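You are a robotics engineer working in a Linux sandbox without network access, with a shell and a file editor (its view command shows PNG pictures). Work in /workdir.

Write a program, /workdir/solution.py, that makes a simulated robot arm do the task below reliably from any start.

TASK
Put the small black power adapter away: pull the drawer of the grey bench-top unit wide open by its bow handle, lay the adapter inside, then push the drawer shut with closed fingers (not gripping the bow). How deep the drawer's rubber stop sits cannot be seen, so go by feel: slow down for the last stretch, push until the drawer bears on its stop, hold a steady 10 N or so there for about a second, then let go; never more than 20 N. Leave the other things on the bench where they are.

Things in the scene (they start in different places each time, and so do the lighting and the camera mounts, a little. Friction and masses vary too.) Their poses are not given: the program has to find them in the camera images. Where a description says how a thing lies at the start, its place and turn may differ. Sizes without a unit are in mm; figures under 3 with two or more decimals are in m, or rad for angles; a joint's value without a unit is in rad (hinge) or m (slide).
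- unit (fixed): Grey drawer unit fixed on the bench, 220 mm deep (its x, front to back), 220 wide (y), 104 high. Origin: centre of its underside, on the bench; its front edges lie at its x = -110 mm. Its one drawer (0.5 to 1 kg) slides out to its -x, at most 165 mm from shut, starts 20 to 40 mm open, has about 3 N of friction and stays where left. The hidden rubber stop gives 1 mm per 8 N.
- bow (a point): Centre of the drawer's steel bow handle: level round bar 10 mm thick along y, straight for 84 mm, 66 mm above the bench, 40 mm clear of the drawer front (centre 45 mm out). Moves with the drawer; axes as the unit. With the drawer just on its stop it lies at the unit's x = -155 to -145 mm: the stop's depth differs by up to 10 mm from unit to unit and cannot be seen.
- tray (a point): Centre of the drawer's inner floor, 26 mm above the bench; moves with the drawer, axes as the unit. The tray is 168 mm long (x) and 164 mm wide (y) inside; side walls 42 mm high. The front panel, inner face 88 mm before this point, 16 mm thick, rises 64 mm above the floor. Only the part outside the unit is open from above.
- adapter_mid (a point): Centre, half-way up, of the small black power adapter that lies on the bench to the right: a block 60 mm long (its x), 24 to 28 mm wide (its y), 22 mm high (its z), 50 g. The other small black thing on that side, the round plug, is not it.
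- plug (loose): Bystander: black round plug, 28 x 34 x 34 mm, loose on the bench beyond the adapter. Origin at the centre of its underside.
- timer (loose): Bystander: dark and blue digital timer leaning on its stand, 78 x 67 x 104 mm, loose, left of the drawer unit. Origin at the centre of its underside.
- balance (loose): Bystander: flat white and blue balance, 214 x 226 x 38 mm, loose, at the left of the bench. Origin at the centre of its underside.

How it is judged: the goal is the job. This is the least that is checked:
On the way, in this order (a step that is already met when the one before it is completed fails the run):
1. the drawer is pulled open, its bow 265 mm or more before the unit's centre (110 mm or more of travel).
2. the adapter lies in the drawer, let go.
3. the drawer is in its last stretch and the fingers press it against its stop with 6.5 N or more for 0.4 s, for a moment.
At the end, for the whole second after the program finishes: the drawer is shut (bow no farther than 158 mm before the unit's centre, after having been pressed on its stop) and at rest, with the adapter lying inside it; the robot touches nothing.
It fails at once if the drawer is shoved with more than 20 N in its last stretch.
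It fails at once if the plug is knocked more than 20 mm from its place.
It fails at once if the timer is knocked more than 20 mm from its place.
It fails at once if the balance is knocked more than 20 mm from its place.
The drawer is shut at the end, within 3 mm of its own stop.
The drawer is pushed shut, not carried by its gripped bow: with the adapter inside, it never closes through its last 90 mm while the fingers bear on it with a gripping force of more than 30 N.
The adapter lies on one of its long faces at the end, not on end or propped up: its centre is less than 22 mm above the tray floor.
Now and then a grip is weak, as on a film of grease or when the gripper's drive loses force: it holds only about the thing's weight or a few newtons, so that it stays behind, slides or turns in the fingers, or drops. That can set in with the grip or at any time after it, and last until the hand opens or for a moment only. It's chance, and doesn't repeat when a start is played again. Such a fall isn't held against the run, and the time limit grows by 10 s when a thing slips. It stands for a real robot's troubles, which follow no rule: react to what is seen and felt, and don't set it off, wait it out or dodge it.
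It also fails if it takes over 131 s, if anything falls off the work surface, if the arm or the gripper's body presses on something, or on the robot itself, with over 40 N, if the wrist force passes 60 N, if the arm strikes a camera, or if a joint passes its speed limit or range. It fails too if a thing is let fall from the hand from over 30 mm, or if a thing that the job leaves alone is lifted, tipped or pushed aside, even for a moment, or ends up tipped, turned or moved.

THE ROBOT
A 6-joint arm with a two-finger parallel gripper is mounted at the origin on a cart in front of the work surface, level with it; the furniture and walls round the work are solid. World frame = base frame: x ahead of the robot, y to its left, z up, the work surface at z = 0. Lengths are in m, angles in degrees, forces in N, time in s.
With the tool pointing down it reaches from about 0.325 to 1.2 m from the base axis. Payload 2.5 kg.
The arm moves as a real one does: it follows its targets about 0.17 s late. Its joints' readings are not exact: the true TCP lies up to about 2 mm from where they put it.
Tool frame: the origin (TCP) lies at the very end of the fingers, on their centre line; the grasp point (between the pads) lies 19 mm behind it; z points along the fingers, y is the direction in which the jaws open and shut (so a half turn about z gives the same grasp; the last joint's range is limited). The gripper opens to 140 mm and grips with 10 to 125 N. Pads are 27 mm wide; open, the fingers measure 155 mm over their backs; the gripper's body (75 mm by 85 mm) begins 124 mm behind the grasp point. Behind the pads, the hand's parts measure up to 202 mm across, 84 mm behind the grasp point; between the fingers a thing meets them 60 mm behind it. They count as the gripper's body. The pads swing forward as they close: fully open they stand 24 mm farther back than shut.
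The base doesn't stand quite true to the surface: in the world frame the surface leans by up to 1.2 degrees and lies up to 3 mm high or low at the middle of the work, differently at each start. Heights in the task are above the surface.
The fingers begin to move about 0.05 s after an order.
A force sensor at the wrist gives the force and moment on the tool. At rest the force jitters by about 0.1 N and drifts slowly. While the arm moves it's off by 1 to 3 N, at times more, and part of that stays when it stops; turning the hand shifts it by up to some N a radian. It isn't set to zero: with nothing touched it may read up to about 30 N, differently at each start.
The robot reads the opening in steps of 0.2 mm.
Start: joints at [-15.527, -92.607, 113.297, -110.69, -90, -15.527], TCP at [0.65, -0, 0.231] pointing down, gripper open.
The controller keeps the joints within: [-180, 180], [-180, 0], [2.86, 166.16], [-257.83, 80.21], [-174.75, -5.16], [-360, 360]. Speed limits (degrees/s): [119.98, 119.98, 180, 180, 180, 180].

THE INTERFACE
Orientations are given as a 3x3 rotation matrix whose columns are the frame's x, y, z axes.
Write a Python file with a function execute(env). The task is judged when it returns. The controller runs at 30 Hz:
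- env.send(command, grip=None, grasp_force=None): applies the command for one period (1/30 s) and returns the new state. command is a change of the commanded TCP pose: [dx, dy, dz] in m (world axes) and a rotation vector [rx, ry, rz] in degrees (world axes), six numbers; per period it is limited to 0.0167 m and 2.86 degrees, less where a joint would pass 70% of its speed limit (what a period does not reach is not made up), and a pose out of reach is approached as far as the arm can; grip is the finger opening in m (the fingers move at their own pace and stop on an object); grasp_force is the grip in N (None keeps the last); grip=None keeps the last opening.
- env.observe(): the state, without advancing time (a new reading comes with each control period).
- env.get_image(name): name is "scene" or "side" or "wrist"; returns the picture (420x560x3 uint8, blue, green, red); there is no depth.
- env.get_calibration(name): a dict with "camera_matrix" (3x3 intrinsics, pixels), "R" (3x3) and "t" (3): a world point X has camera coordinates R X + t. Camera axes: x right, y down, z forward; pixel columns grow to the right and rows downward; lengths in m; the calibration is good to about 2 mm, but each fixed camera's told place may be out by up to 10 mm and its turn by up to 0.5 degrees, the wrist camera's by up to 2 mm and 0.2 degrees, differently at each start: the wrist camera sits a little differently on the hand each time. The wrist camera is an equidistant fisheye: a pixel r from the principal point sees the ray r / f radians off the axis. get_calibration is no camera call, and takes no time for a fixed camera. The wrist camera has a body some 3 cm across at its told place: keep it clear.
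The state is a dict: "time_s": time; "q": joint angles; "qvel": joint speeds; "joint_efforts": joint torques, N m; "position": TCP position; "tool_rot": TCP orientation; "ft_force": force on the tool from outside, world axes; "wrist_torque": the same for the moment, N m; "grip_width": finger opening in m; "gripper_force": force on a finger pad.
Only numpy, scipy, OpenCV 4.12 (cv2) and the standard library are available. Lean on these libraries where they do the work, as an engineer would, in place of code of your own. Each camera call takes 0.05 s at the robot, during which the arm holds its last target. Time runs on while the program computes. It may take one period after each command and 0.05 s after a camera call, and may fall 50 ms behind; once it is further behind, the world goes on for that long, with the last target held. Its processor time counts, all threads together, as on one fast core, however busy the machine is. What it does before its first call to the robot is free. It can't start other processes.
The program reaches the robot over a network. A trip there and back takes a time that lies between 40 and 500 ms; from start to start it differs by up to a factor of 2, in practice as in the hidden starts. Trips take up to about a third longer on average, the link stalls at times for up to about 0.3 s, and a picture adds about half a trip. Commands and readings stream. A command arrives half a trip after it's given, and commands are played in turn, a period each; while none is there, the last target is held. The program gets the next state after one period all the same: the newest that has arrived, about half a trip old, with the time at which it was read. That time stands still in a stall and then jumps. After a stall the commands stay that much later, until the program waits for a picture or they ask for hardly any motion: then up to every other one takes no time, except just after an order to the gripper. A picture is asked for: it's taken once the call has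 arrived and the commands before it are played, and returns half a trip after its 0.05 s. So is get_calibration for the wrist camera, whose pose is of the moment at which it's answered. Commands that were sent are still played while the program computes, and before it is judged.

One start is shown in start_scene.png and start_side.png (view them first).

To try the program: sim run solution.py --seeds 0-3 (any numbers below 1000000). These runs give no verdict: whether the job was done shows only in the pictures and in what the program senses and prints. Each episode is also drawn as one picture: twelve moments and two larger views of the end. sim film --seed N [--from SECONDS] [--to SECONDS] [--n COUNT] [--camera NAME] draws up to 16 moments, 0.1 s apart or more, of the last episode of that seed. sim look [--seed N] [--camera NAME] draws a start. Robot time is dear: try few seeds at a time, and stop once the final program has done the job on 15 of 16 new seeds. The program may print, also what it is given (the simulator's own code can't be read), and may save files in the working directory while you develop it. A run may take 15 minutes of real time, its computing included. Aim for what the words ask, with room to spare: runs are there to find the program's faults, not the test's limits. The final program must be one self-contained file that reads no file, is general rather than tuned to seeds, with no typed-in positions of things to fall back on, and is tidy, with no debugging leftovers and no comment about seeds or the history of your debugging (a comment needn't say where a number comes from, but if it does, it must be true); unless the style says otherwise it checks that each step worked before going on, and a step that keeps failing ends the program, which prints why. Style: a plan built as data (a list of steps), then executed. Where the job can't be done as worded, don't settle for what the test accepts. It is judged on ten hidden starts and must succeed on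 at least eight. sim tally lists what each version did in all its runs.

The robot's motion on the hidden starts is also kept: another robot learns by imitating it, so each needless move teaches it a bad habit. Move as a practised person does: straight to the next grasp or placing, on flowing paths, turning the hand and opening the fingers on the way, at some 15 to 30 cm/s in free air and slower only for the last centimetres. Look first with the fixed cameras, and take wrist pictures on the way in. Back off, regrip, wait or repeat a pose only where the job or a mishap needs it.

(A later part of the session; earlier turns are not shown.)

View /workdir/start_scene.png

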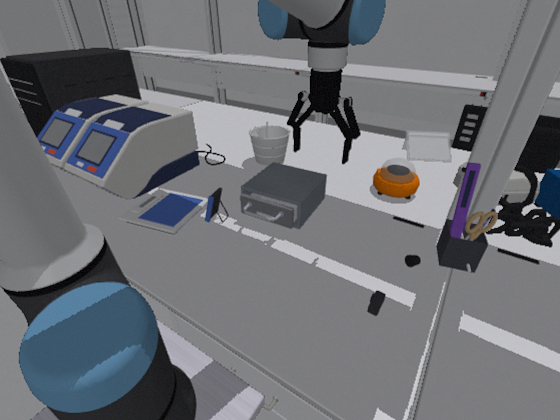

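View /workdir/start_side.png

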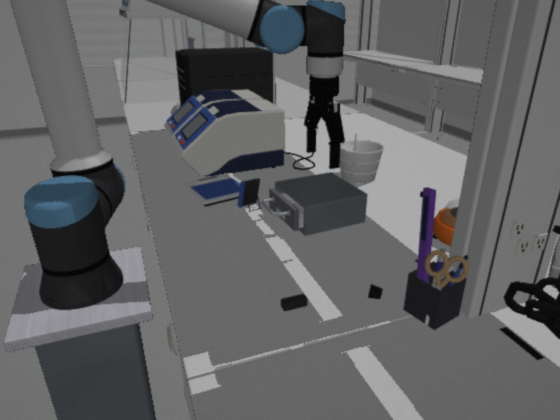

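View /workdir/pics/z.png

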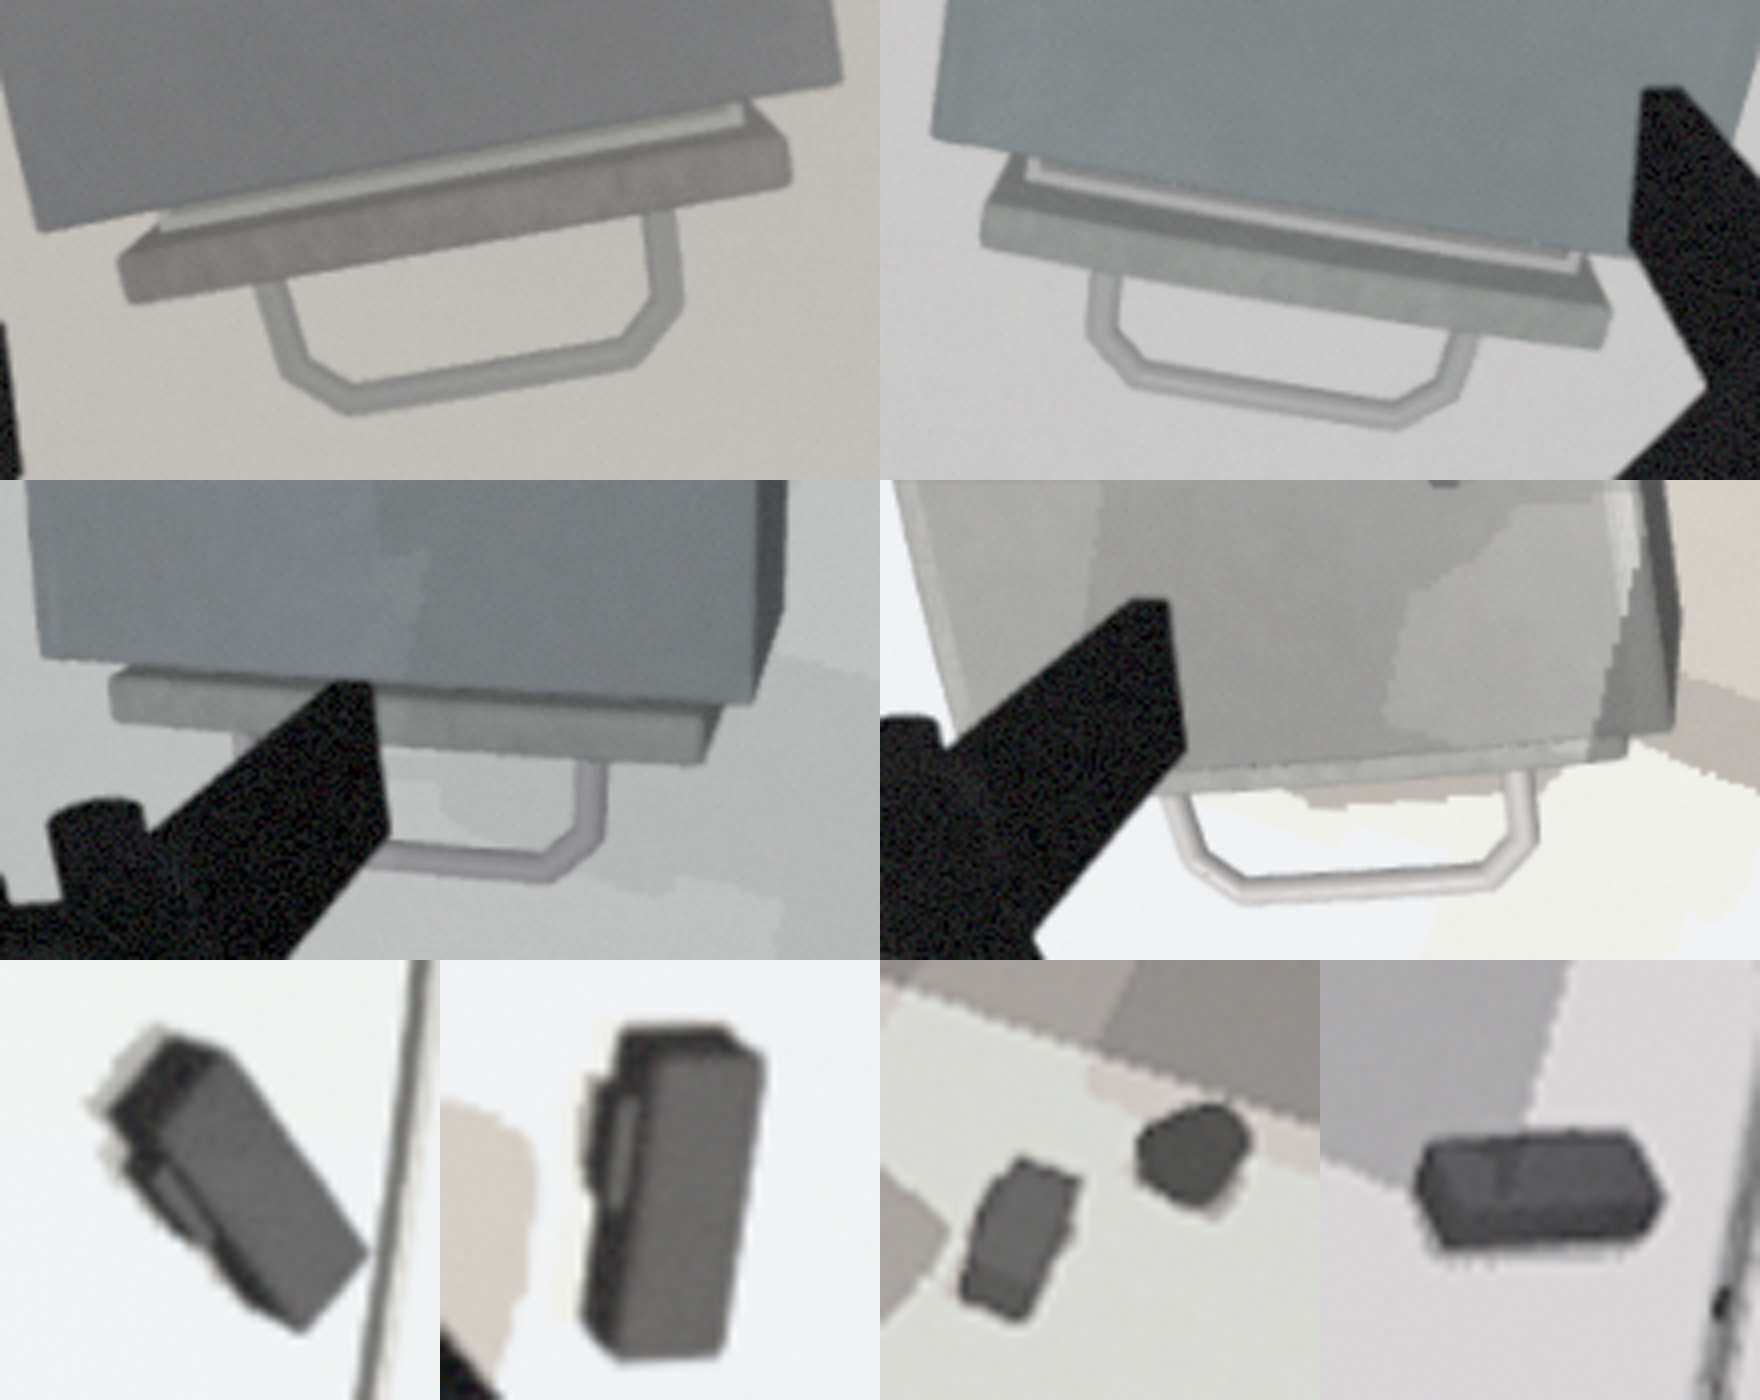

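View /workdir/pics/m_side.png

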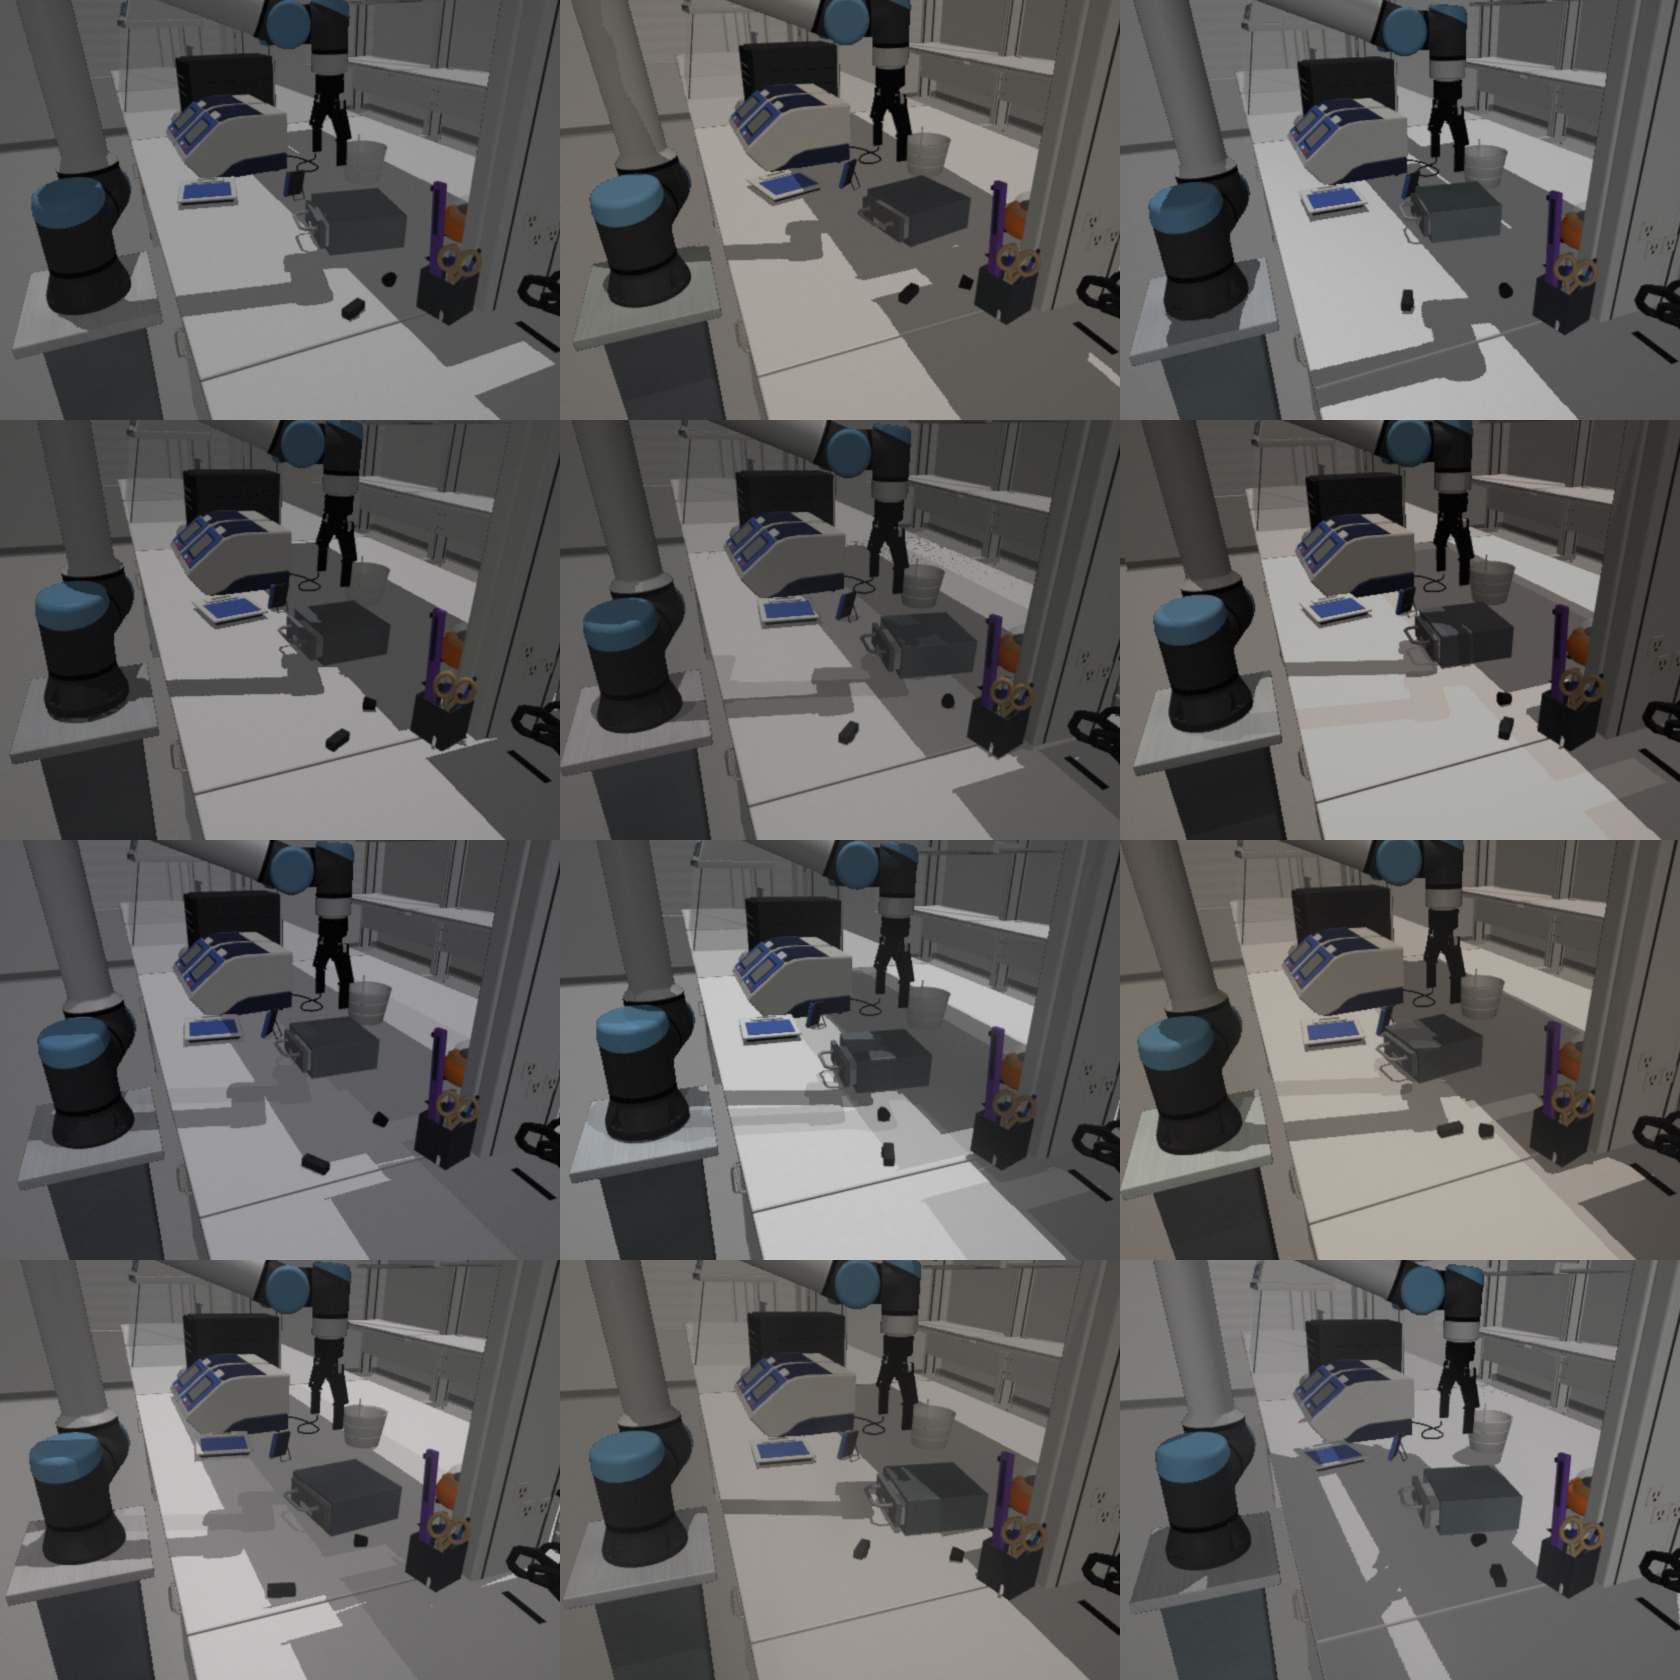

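```bash
cd /workdir; cat > dev/head.py <<'E'
"""Put the power adapter away in the drawer of the bench-top unit.

The known shapes of unit, bow and adapter are fitted to the camera pictures.  The job itself is
the list PLAN at the end of the file: each step checks its own result, and names the step to go
on from if that check fails.  Units: m, rad, N, s.  Motions are laid out in the unit's frame,
whose z = 0 is the bench.
"""
from collections import Counter, deque, namedtuple
from itertools import product

import cv2
import numpy as np
from scipy import ndimage
from scipy.spatial.transform import Rotation

cv2.setNumThreads(1)

# The things.
UNIT_SIZE = np.array([0.220, 0.220, 0.104])
UNIT_FRONT = -UNIT_SIZE[0] / 2
ADAPTER_SIZE = np.array([0.060, 0.024, 0.022])
PLUG_SIZE = np.array([0.028, 0.030, 0.030])     # a box that looks about like the round plug
BOW_HEIGHT, BOW_RADIUS, BOW_STRAIGHT = 0.066, 0.005, 0.084
BOW_AT_START = (-0.195, -0.165)                 # ranges of the bow's x in the unit's frame
BOW_ON_STOP = (-0.155, -0.145)
TRAVEL = 0.165
PANEL_OUTER, PANEL_INNER = 0.045, 0.061         # the front panel's faces, behind the bow
PANEL_TOP, PANEL_HALF_WIDTH = 0.090, 0.092
TRAY_FLOOR, TRAY_HALF_WIDTH = 0.026, 0.082
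STOP_STIFFNESS = 8000.0
DRAWER_FRICTION = 3.0


class StepFailed(Exception):
    """A step's check showed that it did not work."""


def rot(rotvec):
    return cv2.Rodrigues(np.asarray(rotvec, float))[0]


def rot_z(angle):
    return rot([0.0, 0.0, angle])


def wrap(angle, period):
    return (angle + period / 2) % period - period / 2


class Frame(namedtuple("Frame", "axes origin")):
    def to_world(self, points):
        return np.asarray(points) @ self.axes.T + self.origin

    def to_local(self, points):
        return (np.asarray(points) - self.origin) @ self.axes

    def child(self, place, yaw):
        return Frame(self.axes @ rot_z(yaw), self.to_world(place))


E
cat > dev/vision.py <<'E'
# ---------------------------------------------------------------------------------- seeing

class View:
    """A picture with its calibration."""

    def __init__(self, name, image, calibration):
        self.name = name
        self.image = cv2.GaussianBlur(image.astype(np.float32), (0, 0), 0.6)
        matrix, axes = np.asarray(calibration["camera_matrix"]), np.asarray(calibration["R"]).T
        self.focal, self.centre = matrix[0, 0], matrix[:2, 2]
        self.told = Frame(axes, -axes @ np.asarray(calibration["t"]))

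    def project(self, camera, points):
        p = camera.to_local(points)
        if self.name != "wrist":
            return self.centre + self.focal * p[..., :2] / p[..., 2:]
        off_axis = np.hypot(p[..., :1], p[..., 1:2]) + 1e-12
        return self.centre + self.focal * np.arctan2(off_axis, p[..., 2:]) * p[..., :2] / off_axis

    def ray(self, camera, pixel):
        xy = (np.asarray(pixel) - self.centre) / self.focal
        if self.name != "wrist":
            return camera.axes @ [*xy, 1.0]
        angle = np.linalg.norm(xy)
        return camera.axes @ [*(xy * np.sinc(angle / np.pi)), np.cos(angle)]

    def sample(self, pixels):
        """Colours at a 2-D array of pixels; NaN outside the picture."""
        return cv2.remap(self.image, pixels.astype(np.float32), None, cv2.INTER_LINEAR,
                         borderMode=cv2.BORDER_CONSTANT, borderValue=(np.nan,) * 3)

    def nearest_edges(self, pixels, normals, reach):
        """Offset along each normal to the best edge within reach, and whether there is one."""
        step = 0.5
        offsets = np.arange(-reach - 1, reach + 1 + step / 2, step)
        lines = pixels[:, None] + offsets[:, None] * normals[:, None]
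        along = (normals[:, ::-1] * [1, -1])[:, None]
        profile = np.mean([self.sample(lines + k * along) for k in (-1, 0, 1)], axis=0)
        slope = np.nan_to_num(np.abs(np.gradient(profile, step, axis=1)).mean(axis=2))
        before, here, after = slope[:, :-2], slope[:, 1:-1], slope[:, 2:]
        peak = (here > before) & (here >= after) & (here > 2.5)
        merit = peak * np.sqrt(here) * np.exp(-(offsets[1:-1] / reach) ** 2)
        best = np.arange(len(pixels)), merit.argmax(axis=1)
        bend = np.minimum(before - 2 * here + after, -1e-6)
        offset = offsets[1:-1][best[1]] + step * ((before - after) / (2 * bend))[best]
        found = peak[best] & np.isfinite(profile).all(axis=(1, 2))
        return np.where(found, offset, 0.0), found

    def dark_blobs(self, size):
        """Outlines of the things under `size` pixels wide that are much darker than their ground."""
        grey = self.image.mean(axis=2).astype(np.uint8)
        ground = cv2.morphologyEx(grey, cv2.MORPH_CLOSE, np.ones((size, size), np.uint8))
        thin = cv2.getStructuringElement(cv2.MORPH_ELLIPSE, (size // 10 | 1,) * 2)
        for share in (0.3, 0.45, 0.6):
            dark = cv2.morphologyEx((grey < share * ground).astype(np.uint8), cv2.MORPH_OPEN, thin)
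            for outline in cv2.findContours(dark, cv2.RETR_LIST, cv2.CHAIN_APPROX_SIMPLE)[0]:
                if 0.04 < cv2.contourArea(outline) / size ** 2 < 1.5:
                    yield outline[:, 0]


def box_corners(size):
    return np.array(list(product((-0.5, 0.5), (-0.5, 0.5), (0.0, 1.0)))) * size


def box_edges(size, eye, spacing, outline_only):
    """Points on the edges of a box that are seen from `eye`, and the edges' directions."""
    middle = np.array([0.0, 0.0, size[2] / 2])
    points, directions = [], []
    for axis, sign_a, sign_b in product(range(3), (-1, 1), (-1, 1)):
        across, signs = [(axis + 1) % 3, (axis + 2) % 3], np.array([sign_a, sign_b])
        faces_seen = np.sum(signs * (eye - middle)[across] > size[across] / 2)
        if faces_seen == 1 or (faces_seen == 2 and not outline_only):
            count = max(2, int(size[axis] / spacing))
            edge = np.tile(middle, (count, 1))
            edge[:, across] += signs * size[across] / 2
            edge[:, axis] += np.linspace(-0.5, 0.5, count + 2)[1:-1] * size[axis]
            points.append(edge)
            directions.append(np.tile(np.eye(3)[axis], (count, 1)))
    return np.vstack(points), np.vstack(directions)


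def edge_maps(colours):
    """How clearly (0 to 1) an edge crosses the first and the second axis of a colour map."""
    g0, g1 = (np.abs(g).mean(axis=2) for g in np.gradient(np.log(colours + 20), axis=(0, 1)))
    return [np.nan_to_num(np.clip((a - b) / 0.05, 0, 1), nan=0.3) for a, b in ((g0, g1), (g1, g0))]


Sighting = namedtuple("Sighting", "match place yaw")


class Scene:
    """Joint Gaussian estimate of the unit (and so the bench), the adapter and the camera errors."""

    PLACE, LEAN, YAW, ADAPTER = slice(0, 3), slice(3, 5), 5, slice(6, 10)
    CAMERA = {"scene": slice(10, 16), "side": slice(16, 22), "wrist": slice(22, 28)}

    def __init__(self):
        fixed_camera = [0.005] * 3 + [0.004] * 3
        wrist_camera = [0.0012] * 3 + [0.002] * 3
        unit = [0.1, 0.1, 0.003, 0.01, 0.01, 0.3]
        self.mean = np.zeros(28)
        self.cov = np.diag(np.square(unit + [1.0] * 4 + 2 * fixed_camera + wrist_camera))

    def unit(self, mean=None):
        m = self.mean if mean is None else mean
        return Frame(rot([*m[self.LEAN], 0.0]) @ rot_z(m[self.YAW]), m[self.PLACE].copy())

    def adapter(self, mean):
        pose = mean[self.ADAPTER]
        return self.unit(mean).child(pose[:3], pose[3])

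    def camera(self, view, mean=None):
        error = (self.mean if mean is None else mean)[self.CAMERA[view.name]]
        return Frame(view.told.axes @ rot(error[3:]), view.told.to_world(error[:3]))

    def fit_box(self, views, frame_of, size, spacing, reaches, outline_only):
        """Iterated Kalman update on a box's edges.  It is kept only if most of them are found."""
        mean, prior = self.mean.copy(), np.linalg.inv(self.cov)
        for reach in reaches:
            hessian, gradient, hits = prior.copy(), prior @ (self.mean - mean), []
            for view in views:
                eye = frame_of(mean).to_local(self.camera(view, mean).origin)
                points, directions = box_edges(size, eye, spacing, outline_only)

                def image_of(m, shift=0.0):
                    return view.project(self.camera(view, m), frame_of(m).to_world(points + shift))

                pixels = image_of(mean)
                normals = (image_of(mean, 1e-4 * directions) - pixels)[:, ::-1] * [1, -1]
                normals /= np.linalg.norm(normals, axis=1, keepdims=True)
                offsets, found = view.nearest_edges(pixels, normals, reach)
                jacobian = np.zeros((len(points), len(mean)))
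                for i in np.r_[:self.ADAPTER.stop, self.CAMERA[view.name]]:
                    nudged = mean.copy()
                    nudged[i] += 1e-6
                    jacobian[:, i] = np.sum((image_of(nudged) - pixels) * normals, axis=1) / 1e-6
                weights = found / (1 + (4 * offsets / reach) ** 2) / (0.4 * reach) ** 2
                hessian += jacobian.T @ (weights[:, None] * jacobian)
                gradient += jacobian.T @ (weights * offsets)
                hits.append(np.mean(found & (np.abs(offsets) < 1.5)))
            mean += np.linalg.solve(hessian, gradient)
        self.hits = hits  #DEV
        if np.mean(hits) < 0.5:
            return False
        self.mean, self.cov = mean, np.linalg.inv(hessian)
        return True

    def plane_edges(self, view, frame, xs, ys, height):
        """Edge maps of a level plane in `frame`, over the grid xs by ys."""
        grid = np.stack(np.broadcast_arrays(xs[:, None], ys, height), axis=-1)
        return edge_maps(view.sample(view.project(self.camera(view), frame.to_world(grid))))

    def find_unit(self, wrist, fixed):
        """Search the view from above for the unit's square top, then fit the box in all views."""
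        cell = 0.0025
        grid = np.arange(-0.32, 0.32, cell)
        half = round(UNIT_SIZE[0] / 2 / cell)
        below = wrist.told.origin * [1, 1, 0]
        plane = np.stack(np.broadcast_arrays(grid[:, None], grid, UNIT_SIZE[2]), axis=-1) + below
        top = wrist.sample(wrist.project(wrist.told, plane)).mean(axis=2)
        guesses = []
        for degrees in np.arange(-42.0, 42.1, 1.5):
            turn = cv2.getRotationMatrix2D((-grid[0] / cell,) * 2, -degrees, 1.0)
            turned = cv2.warpAffine(top, turn, top.shape, borderValue=np.nan)
            ends, sides = edge_maps(turned[..., None])
            ends, sides = cv2.blur(ends, (2 * half + 1, 1)), cv2.blur(sides, (1, 2 * half + 1))
            score = (ends[:-2 * half, half:-half] + ends[2 * half:, half:-half]
                     + sides[half:-half, :-2 * half] + sides[half:-half, 2 * half:])
            i, j = np.unravel_index(score.argmax(), score.shape)
            yaw = np.radians(degrees)
            place = below + rot_z(yaw) @ [grid[i + half], grid[j + half], 0.0]
            guesses.append(Sighting(score[i, j], place, yaw))
        for guess in sorted(guesses, key=lambda g: -g.match)[:4]:
            self.guess = guess  #DEV
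            self.mean[self.PLACE], self.mean[self.YAW] = guess.place, guess.yaw
            if self.fit_box([wrist, *fixed], self.unit, UNIT_SIZE, 0.008, (7, 6, 4, 3, 2, 2), False):
                return
        raise StepFailed("the drawer unit is not seen")

    def find_bow(self, wrist, nearest, farthest):
        """The bow's x, from both flanks of its bar and the top edges of the front panel."""
        xs = np.arange(nearest - 0.006, farthest + 0.006, 0.001)
        lines = [(-BOW_RADIUS, BOW_STRAIGHT / 2, BOW_HEIGHT), (BOW_RADIUS, BOW_STRAIGHT / 2, BOW_HEIGHT),
                 (PANEL_OUTER, TRAY_HALF_WIDTH, PANEL_TOP), (PANEL_INNER, TRAY_HALF_WIDTH, PANEL_TOP)]
        score = np.mean([self.plane_edges(wrist, self.unit(), xs + dx, np.linspace(-dy, dy, 60), z)[0]
                         for dx, dy, z in lines], axis=(0, 2))
        score = ndimage.gaussian_filter1d(score, 1.0)
        self.bs = score  #DEV
        if score.max() < 0.3:
            raise StepFailed("the bow is not seen")
        return xs[score.argmax()]

    def sightings(self, view, size, floor):
        """Each dark blob, read as a box of this size lying at this height; best match first."""
        unit, camera, corners = self.unit(), self.camera(view), box_corners(size)
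        eye = unit.to_local(camera.origin)
        yaws = np.radians(np.arange(-90, 90, 6))
        turned = np.array([corners @ rot_z(yaw).T for yaw in yaws])
        found = []
        for outline in view.dark_blobs(91 if view.name == "wrist" else 31):
            moments = cv2.moments(outline)
            ray = view.ray(camera, np.array([moments["m10"], moments["m01"]]) / moments["m00"]) @ unit.axes
            if ray[2] > -0.2:
                continue
            place = eye + ray * (floor + size[2] / 2 - eye[2]) / ray[2] - [0, 0, size[2] / 2]
            if np.linalg.norm(place) > 0.8:
                continue
            hull = cv2.convexHull(outline).astype(np.float32)
            hull_area = cv2.contourArea(hull)
            overlaps = []
            for pixels in view.project(camera, unit.to_world(turned + place)).astype(np.float32):
                shape = cv2.convexHull(pixels)
                common = cv2.intersectConvexConvex(shape, hull)[0]
                overlaps.append(common / (cv2.contourArea(shape) + hull_area - common))
            match = max(overlaps) * moments["m00"] / hull_area
            found.append(Sighting(match, place, yaws[np.argmax(overlaps)]))
        return sorted(found, key=lambda s: -s.match)

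    def refine_adapter(self, views, sighting):
        """Fit the adapter's outline, which also tells the bench's height there.  None if it fails."""
        self.mean[self.ADAPTER] = *sighting.place, sighting.yaw
        self.cov[self.ADAPTER, :] = self.cov[:, self.ADAPTER] = 0.0
        self.cov[self.ADAPTER, self.ADAPTER] = np.diag(np.square([0.02, 0.02, 0.0005, 0.3]))
        if not self.fit_box(views, self.adapter, ADAPTER_SIZE, 0.005, (6, 4, 3, 2, 2), True):
            return None
        pose = self.mean[self.ADAPTER].copy()
        return Sighting(sighting.match, pose[:3], pose[3])


E
cat > dev/tv.py <<'E'
exec(open('dev/head.py').read()+open('dev/vision.py').read())
import pickle,time
np.set_printoptions(precision=1,suppress=True,linewidth=200)
tiles=[]
for i in range(12):
    d=pickle.load(open(f'data/s{i}.pkl','rb'))
    V={n:View(n,*d[n]) for n in('scene','side','wrist')}
    s=Scene();t=time.process_time()
    s.find_unit(V['wrist'],[V['scene'],V['side']]);t1=time.process_time()
    b=s.find_bow(V['wrist'],*BOW_AT_START)
    k=s.bs.argmax(); o=s.bs.copy(); o[max(0,k-4):k+5]=0
    print(i,'g%.2f'%s.guess.match,s.mean[:3]*1e3,np.degrees(s.mean[3:6]).round(2).tolist(),'sd',np.sqrt(s.cov[2,2])*1e3//.1/10,np.degrees(np.sqrt(np.diag(s.cov)[3:5])).round(2).tolist(),np.array(s.hits)*100,'bow %.0f %.2f %.2f'%(b*1e3,s.bs.max(),o.max()),'t %.2f'%(t1-t),'cam',s.mean[10:]*1e3)
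    for n in('scene','side'):
        t=time.process_time();S=s.sightings(V[n],ADAPTER_SIZE,0);t=time.process_time()-t
        L=[]
        for a in S:
            if all(np.linalg.norm(a.place-c.place)>.02 for c in L): L.append(a)
        print('    ',n,'%.2f'%t,*[f'{a.match:.2f} {s.unit().to_world(a.place)*1e3} {np.degrees(a.yaw):.0f} |' for a in L[:3]])
    row=[]
    for n,v in V.items():
        cam=s.camera(v);u=s.unit()
        P,_=box_edges(UNIT_SIZE,u.to_local(cam.origin),.012,False)
        P=np.vstack([P,[[b,y,BOW_HEIGHT] for y in np.linspace(-.042,.042,5)]])
        px=v.project(cam,u.to_world(P));c=(px.min(0)+px.max(0))/2;sc=290/np.ptp(px,axis=0).max()
        M=np.array([[sc,0,160-sc*c[0]],[0,sc,160-sc*c[1]]])
        im=cv2.warpAffine(d[n][0],M,(320,320))
        for p in (px-c)*sc+160: cv2.circle(im,tuple(np.round(p).astype(int).tolist()),1,(0,0,255),-1)
        row.append(im)
    tiles.append(np.hstack(row))
cv2.imwrite('pics/z.png',np.vstack([np.hstack(tiles[r*2:r*2+2]) for r in range(6)]))
E
OMP_NUM_THREADS=1 python3 dev/tv.py
```

View /workdir/pics/z.png

```text
0 g3.35 [738.9  -0.5  -0.1] [-0.63, -0.23, -11.13] sd 1.1 [0.24, 0.22] [79.6 75.1 75.6] bow -176 0.68 0.37 t 0.11 cam [ 2.  -0.7 -1.8 -2.6 -4.  -3.1  2.1 -0.6 -3.9  1.4  1.5 -0.1 -0.4  0.   0.2  0.4 -1.3  1.5]
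     scene 0.02 0.77 [ 538.8 -336.8    2.8] 36 | 0.71 [1111.4 -572.4    7.8] -6 | 0.53 [ 682.8 -270.9    2.7] 30 |
     side 0.02 0.84 [ 541.2 -344.3    2.9] 42 | 0.61 [ 954.  -459.9    5.9] 18 | 0.60 [ 681.2 -273.     2.7] 54 |
1 g3.14 [763.5  38.2  -4.8] [0.03, 0.14, 10.24] sd 1.1 [0.23, 0.2] [75.  85.6 75.1] bow -182 0.78 0.45 t 0.13 cam [-5.7  2.5 -7.7  1.4  1.6 -2.8  2.2 -3.7 -2.4  3.1 -2.5  3.9 -0.  -0.3 -0.5  0.8 -0.2 -0. ]
     scene 0.02 0.77 [ 567.7 -286.    -4.4] 18 | 0.67 [1102.4 -200.8   -5.7] -6 | 0.63 [1207.3 -106.7   -5.9] 72 |
     side 0.02 0.79 [ 572.3 -283.5   -4.5] 24 | 0.68 [541.5 507.4  -4. ] -78 | 0.60 [85.8 10.6 -3.2] 84 |
2 g3.16 [744.9 125.1  -2.9] [0.79, -0.22, -9.31] sd 1.1 [0.14, 0.2] [99.4 73.6 85.1] bow -175 0.49 0.29 t 0.12 cam [  3.7   4.7 -10.1   1.2   4.   -0.9   2.9   7.3   1.6  -3.1   0.3   4.7  -0.7  -0.1  -0.8  -0.    0.8   0.3]
     scene 0.02 0.80 [ 434.9 -222.4   -8.8] 66 | 0.60 [ 478.9 -250.3   -9. ] 24 | 0.56 [749.2 310.8  -0.3] 42 |
     side 0.02 0.83 [ 446.2 -225.    -8.8] 78 | 0.62 [ 974.9 -443.8   -9.8] 6 | 0.60 [ 471.3 -282.1   -9.5] 78 |
3 g3.81 [732.4  82.6  -0.7] [0.09, -0.96, 1.84] sd 1.1 [0.22, 0.2] [93.5 72.1 66.2] bow -189 0.69 0.43 t 0.09 cam [ 4.1 -1.7 -1.3 -0.6  1.2  0.7  1.2  1.3 -5.8  3.7 -2.2 -0.5 -0.5  0.   0.1 -0.3  0.4  1.3]
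     scene 0.02 0.79 [ 512.6 -354.3   -5. ] 24 | 0.64 [190.6 275.5  -9.4] -90 | 0.63 [658.7 152.6  -1.8] -66 |
     side 0.02 0.82 [ 512.  -358.4   -5. ] 30 | 0.73 [134.1 -12.1 -10.8] -84 | 0.61 [ 979.4 -444.1    2.6] 0 |
4 g2.79 [793.3  -0.2  -2.7] [-0.4, -0.43, -9.59] sd 1.1 [0.22, 0.22] [65.7 90.5 82.1] bow -188 0.81 0.43 t 0.10 cam [ 8.9 -3.9  4.2 -2.1  0.7 -1.2  3.2  1.3 -4.9  1.9  1.1 -0.7 -0.6  0.7 -0.2  0.1 -0.8  1.5]
     scene 0.02 0.81 [ 451.1 -276.2   -3.4] 48 | 0.52 [ 735.3 -243.9   -1.5] 36 | 0.44 [1064.4 -635.3    3.8] -6 |
     side 0.02 0.85 [ 441.3 -271.5   -3.5] 54 | 0.67 [796.8 244.4  -4.4] -90 | 0.58 [ 969.3 -456.1    1.8] 0 |
5 g3.66 [727.5  73.9  -3.2] [0.79, 0.09, -4.94] sd 1.1 [0.18, 0.18] [98.1 93.5 84.1] bow -175 0.77 0.33 t 0.12 cam [ 0.5 -0.4 -9.2 -1.1  1.9 -1.7  4.2  3.7 -0.9 -3.   2.6 -1.4 -0.5 -0.1 -0.4  0.  -0.8  0.3]
     scene 0.02 0.80 [ 627.1 -348.7   -8.8] 54 | 0.74 [1161.5 -582.   -12.9] -12 | 0.57 [ 685.5 -244.3   -7.5] 0 |
     side 0.02 0.83 [ 623.9 -349.8   -8.8] 54 | 0.73 [747.4 314.    0.1] -42 | 0.66 [ 688.1 -239.    -7.4] 42 |
6 g3.85 [722.3 133.6  -1.1] [0.34, -0.2, -2.77] sd 1.1 [0.14, 0.21] [99.4 95.5 71.6] bow -181 0.57 0.37 t 0.11 cam [ 4.4  4.2 -1.1 -3.   2.2  0.5  2.2  5.1  5.9 -1.2 -0.8  5.1 -0.2  0.3 -0.7  0.7  1.1  0.4]
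     scene 0.02 0.88 [ 462.8 -347.5   -4.8] -48 | 0.63 [1243.7 -339.4   -2.1] 0 | 0.55 [1205.  -103.    -0.8] -60 |
     side 0.02 0.82 [ 460.3 -334.5   -4.7] -60 | 0.80 [490.8 537.8   0.5] -84 | 0.60 [89.7 15.5 -3.9] -84 |
7 g3.36 [662.1  59.7  -0.8] [0.74, -0.75, -6.34] sd 1.1 [0.2, 0.2] [84.3 68.7 78.6] bow -190 0.75 0.38 t 0.10 cam [ 1.9 -2.5 -4.4  0.6  0.2 -3.5  6.2  3.2 -4.7 -0.7  2.  -0.2 -0.6  0.1  0.1 -0.7 -0.6  1.6]
     scene 0.02 0.83 [ 497.9 -334.4   -8. ] 78 | 0.61 [601.6 575.9   5. ] 48 | 0.54 [ 558.9 -177.7   -5.2] 0 |
     side 0.02 0.77 [ 501.6 -333.3   -8. ] 72 | 0.72 [569.6 720.4   6.5] 48 | 0.64 [ 976.2 -443.3   -3.1] 6 |
8 g3.36 [672.1 118.7  -3.4] [0.02, -0.05, 6.61] sd 1.1 [0.14, 0.2] [93.8 81.6 82.6] bow -170 0.46 0.35 t 0.11 cam [ 0.2 -4.5  3.5 -5.  -2.6  3.2 -1.4  1.1 -4.2  3.6 -1.  -4.1 -0.   0.2 -0.3  0.8  0.3  0.5]
     scene 0.02 0.77 [ 564.6 -246.1   -3.6] -6 | 0.70 [611.  399.3  -3.4] 36 | 0.62 [ 872.5 -455.    -3.4] -6 |
     side 0.01 0.81 [ 553.5 -252.9   -3.6] -12 | 0.62 [ 979.3 -452.8   -3.3] -18 | 0.61 [124.4 -90.5  -4. ] -72 |
9 g3.49 [688.7 -60.5  -3.3] [-0.1, 0.47, 6.42] sd 1.1 [0.21, 0.18] [89.8 84.6 65.7] bow -169 0.52 0.30 t 0.13 cam [ 3.4  0.4  2.2 -2.3  1.8 -1.9  5.7  1.9 -8.   1.4  4.6 -1.9 -0.7  0.4 -0.4 -0.5 -0.9  0.6]
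     scene 0.02 0.82 [ 394.9 -347.4   -0.4] -24 | 0.65 [1158.3 -583.6   -6.2] -36 | 0.62 [1219.5 -114.5   -7.6] -66 |
     side 0.01 0.80 [ 399.4 -347.2   -0.4] -24 | 0.61 [ 977.  -444.6   -5. ] -12 | 0.56 [82.9 -7.8  1.6] -90 |
10 g3.44 [737.4 -66.9  -3.6] [0.11, -0.41, -8.19] sd 1.2 [0.2, 0.2] [63.9 69.7 76.1] bow -176 0.74 0.37 t 0.11 cam [ 3.4  1.2 -1.9 -5.7 -3.5 -0.2  3.4  6.9  1.7 -1.6  2.1 -3.5 -0.4  0.4 -0.9 -0.2 -0.1  1.8]
     scene 0.01 0.79 [ 489.1 -194.    -5.6] 54 | 0.72 [1125.9 -571.1   -1.8] -6 | 0.56 [ 692.3 -288.6   -4.3] -6 |
     side 0.01 0.77 [ 488.3 -188.    -5.6] 60 | 0.62 [ 965.6 -445.7   -2.7] 6 | 0.51 [ 691.4 -285.3   -4.3] 48 |
11 g3.52 [682.2 -48.8  -3. ] [-0.73, 0.07, -10.72] sd 1.1 [0.2, 0.2] [91.7 62.2 81.6] bow -191 0.80 0.46 t 0.10 cam [-1.  -0.8 -9.5  3.1  2.2 -1.   3.6  6.4  3.1 -2.6 -0.4  6.3 -0.2 -0.1 -0.6  0.7  0.4  0. ]
     scene 0.03 0.79 [ 601.  -348.9    0.9] -90 | 0.64 [1265.3 -343.5    0. ] 12 | 0.60 [1226.4 -114.5   -2.8] -90 |
     side 0.02 0.77 [ 607.3 -346.7    0.9] 78 | 0.72 [678.9 217.7  -6.4] 84 | 0.62 [ 977.  -443.5    1.7] 12 |
```

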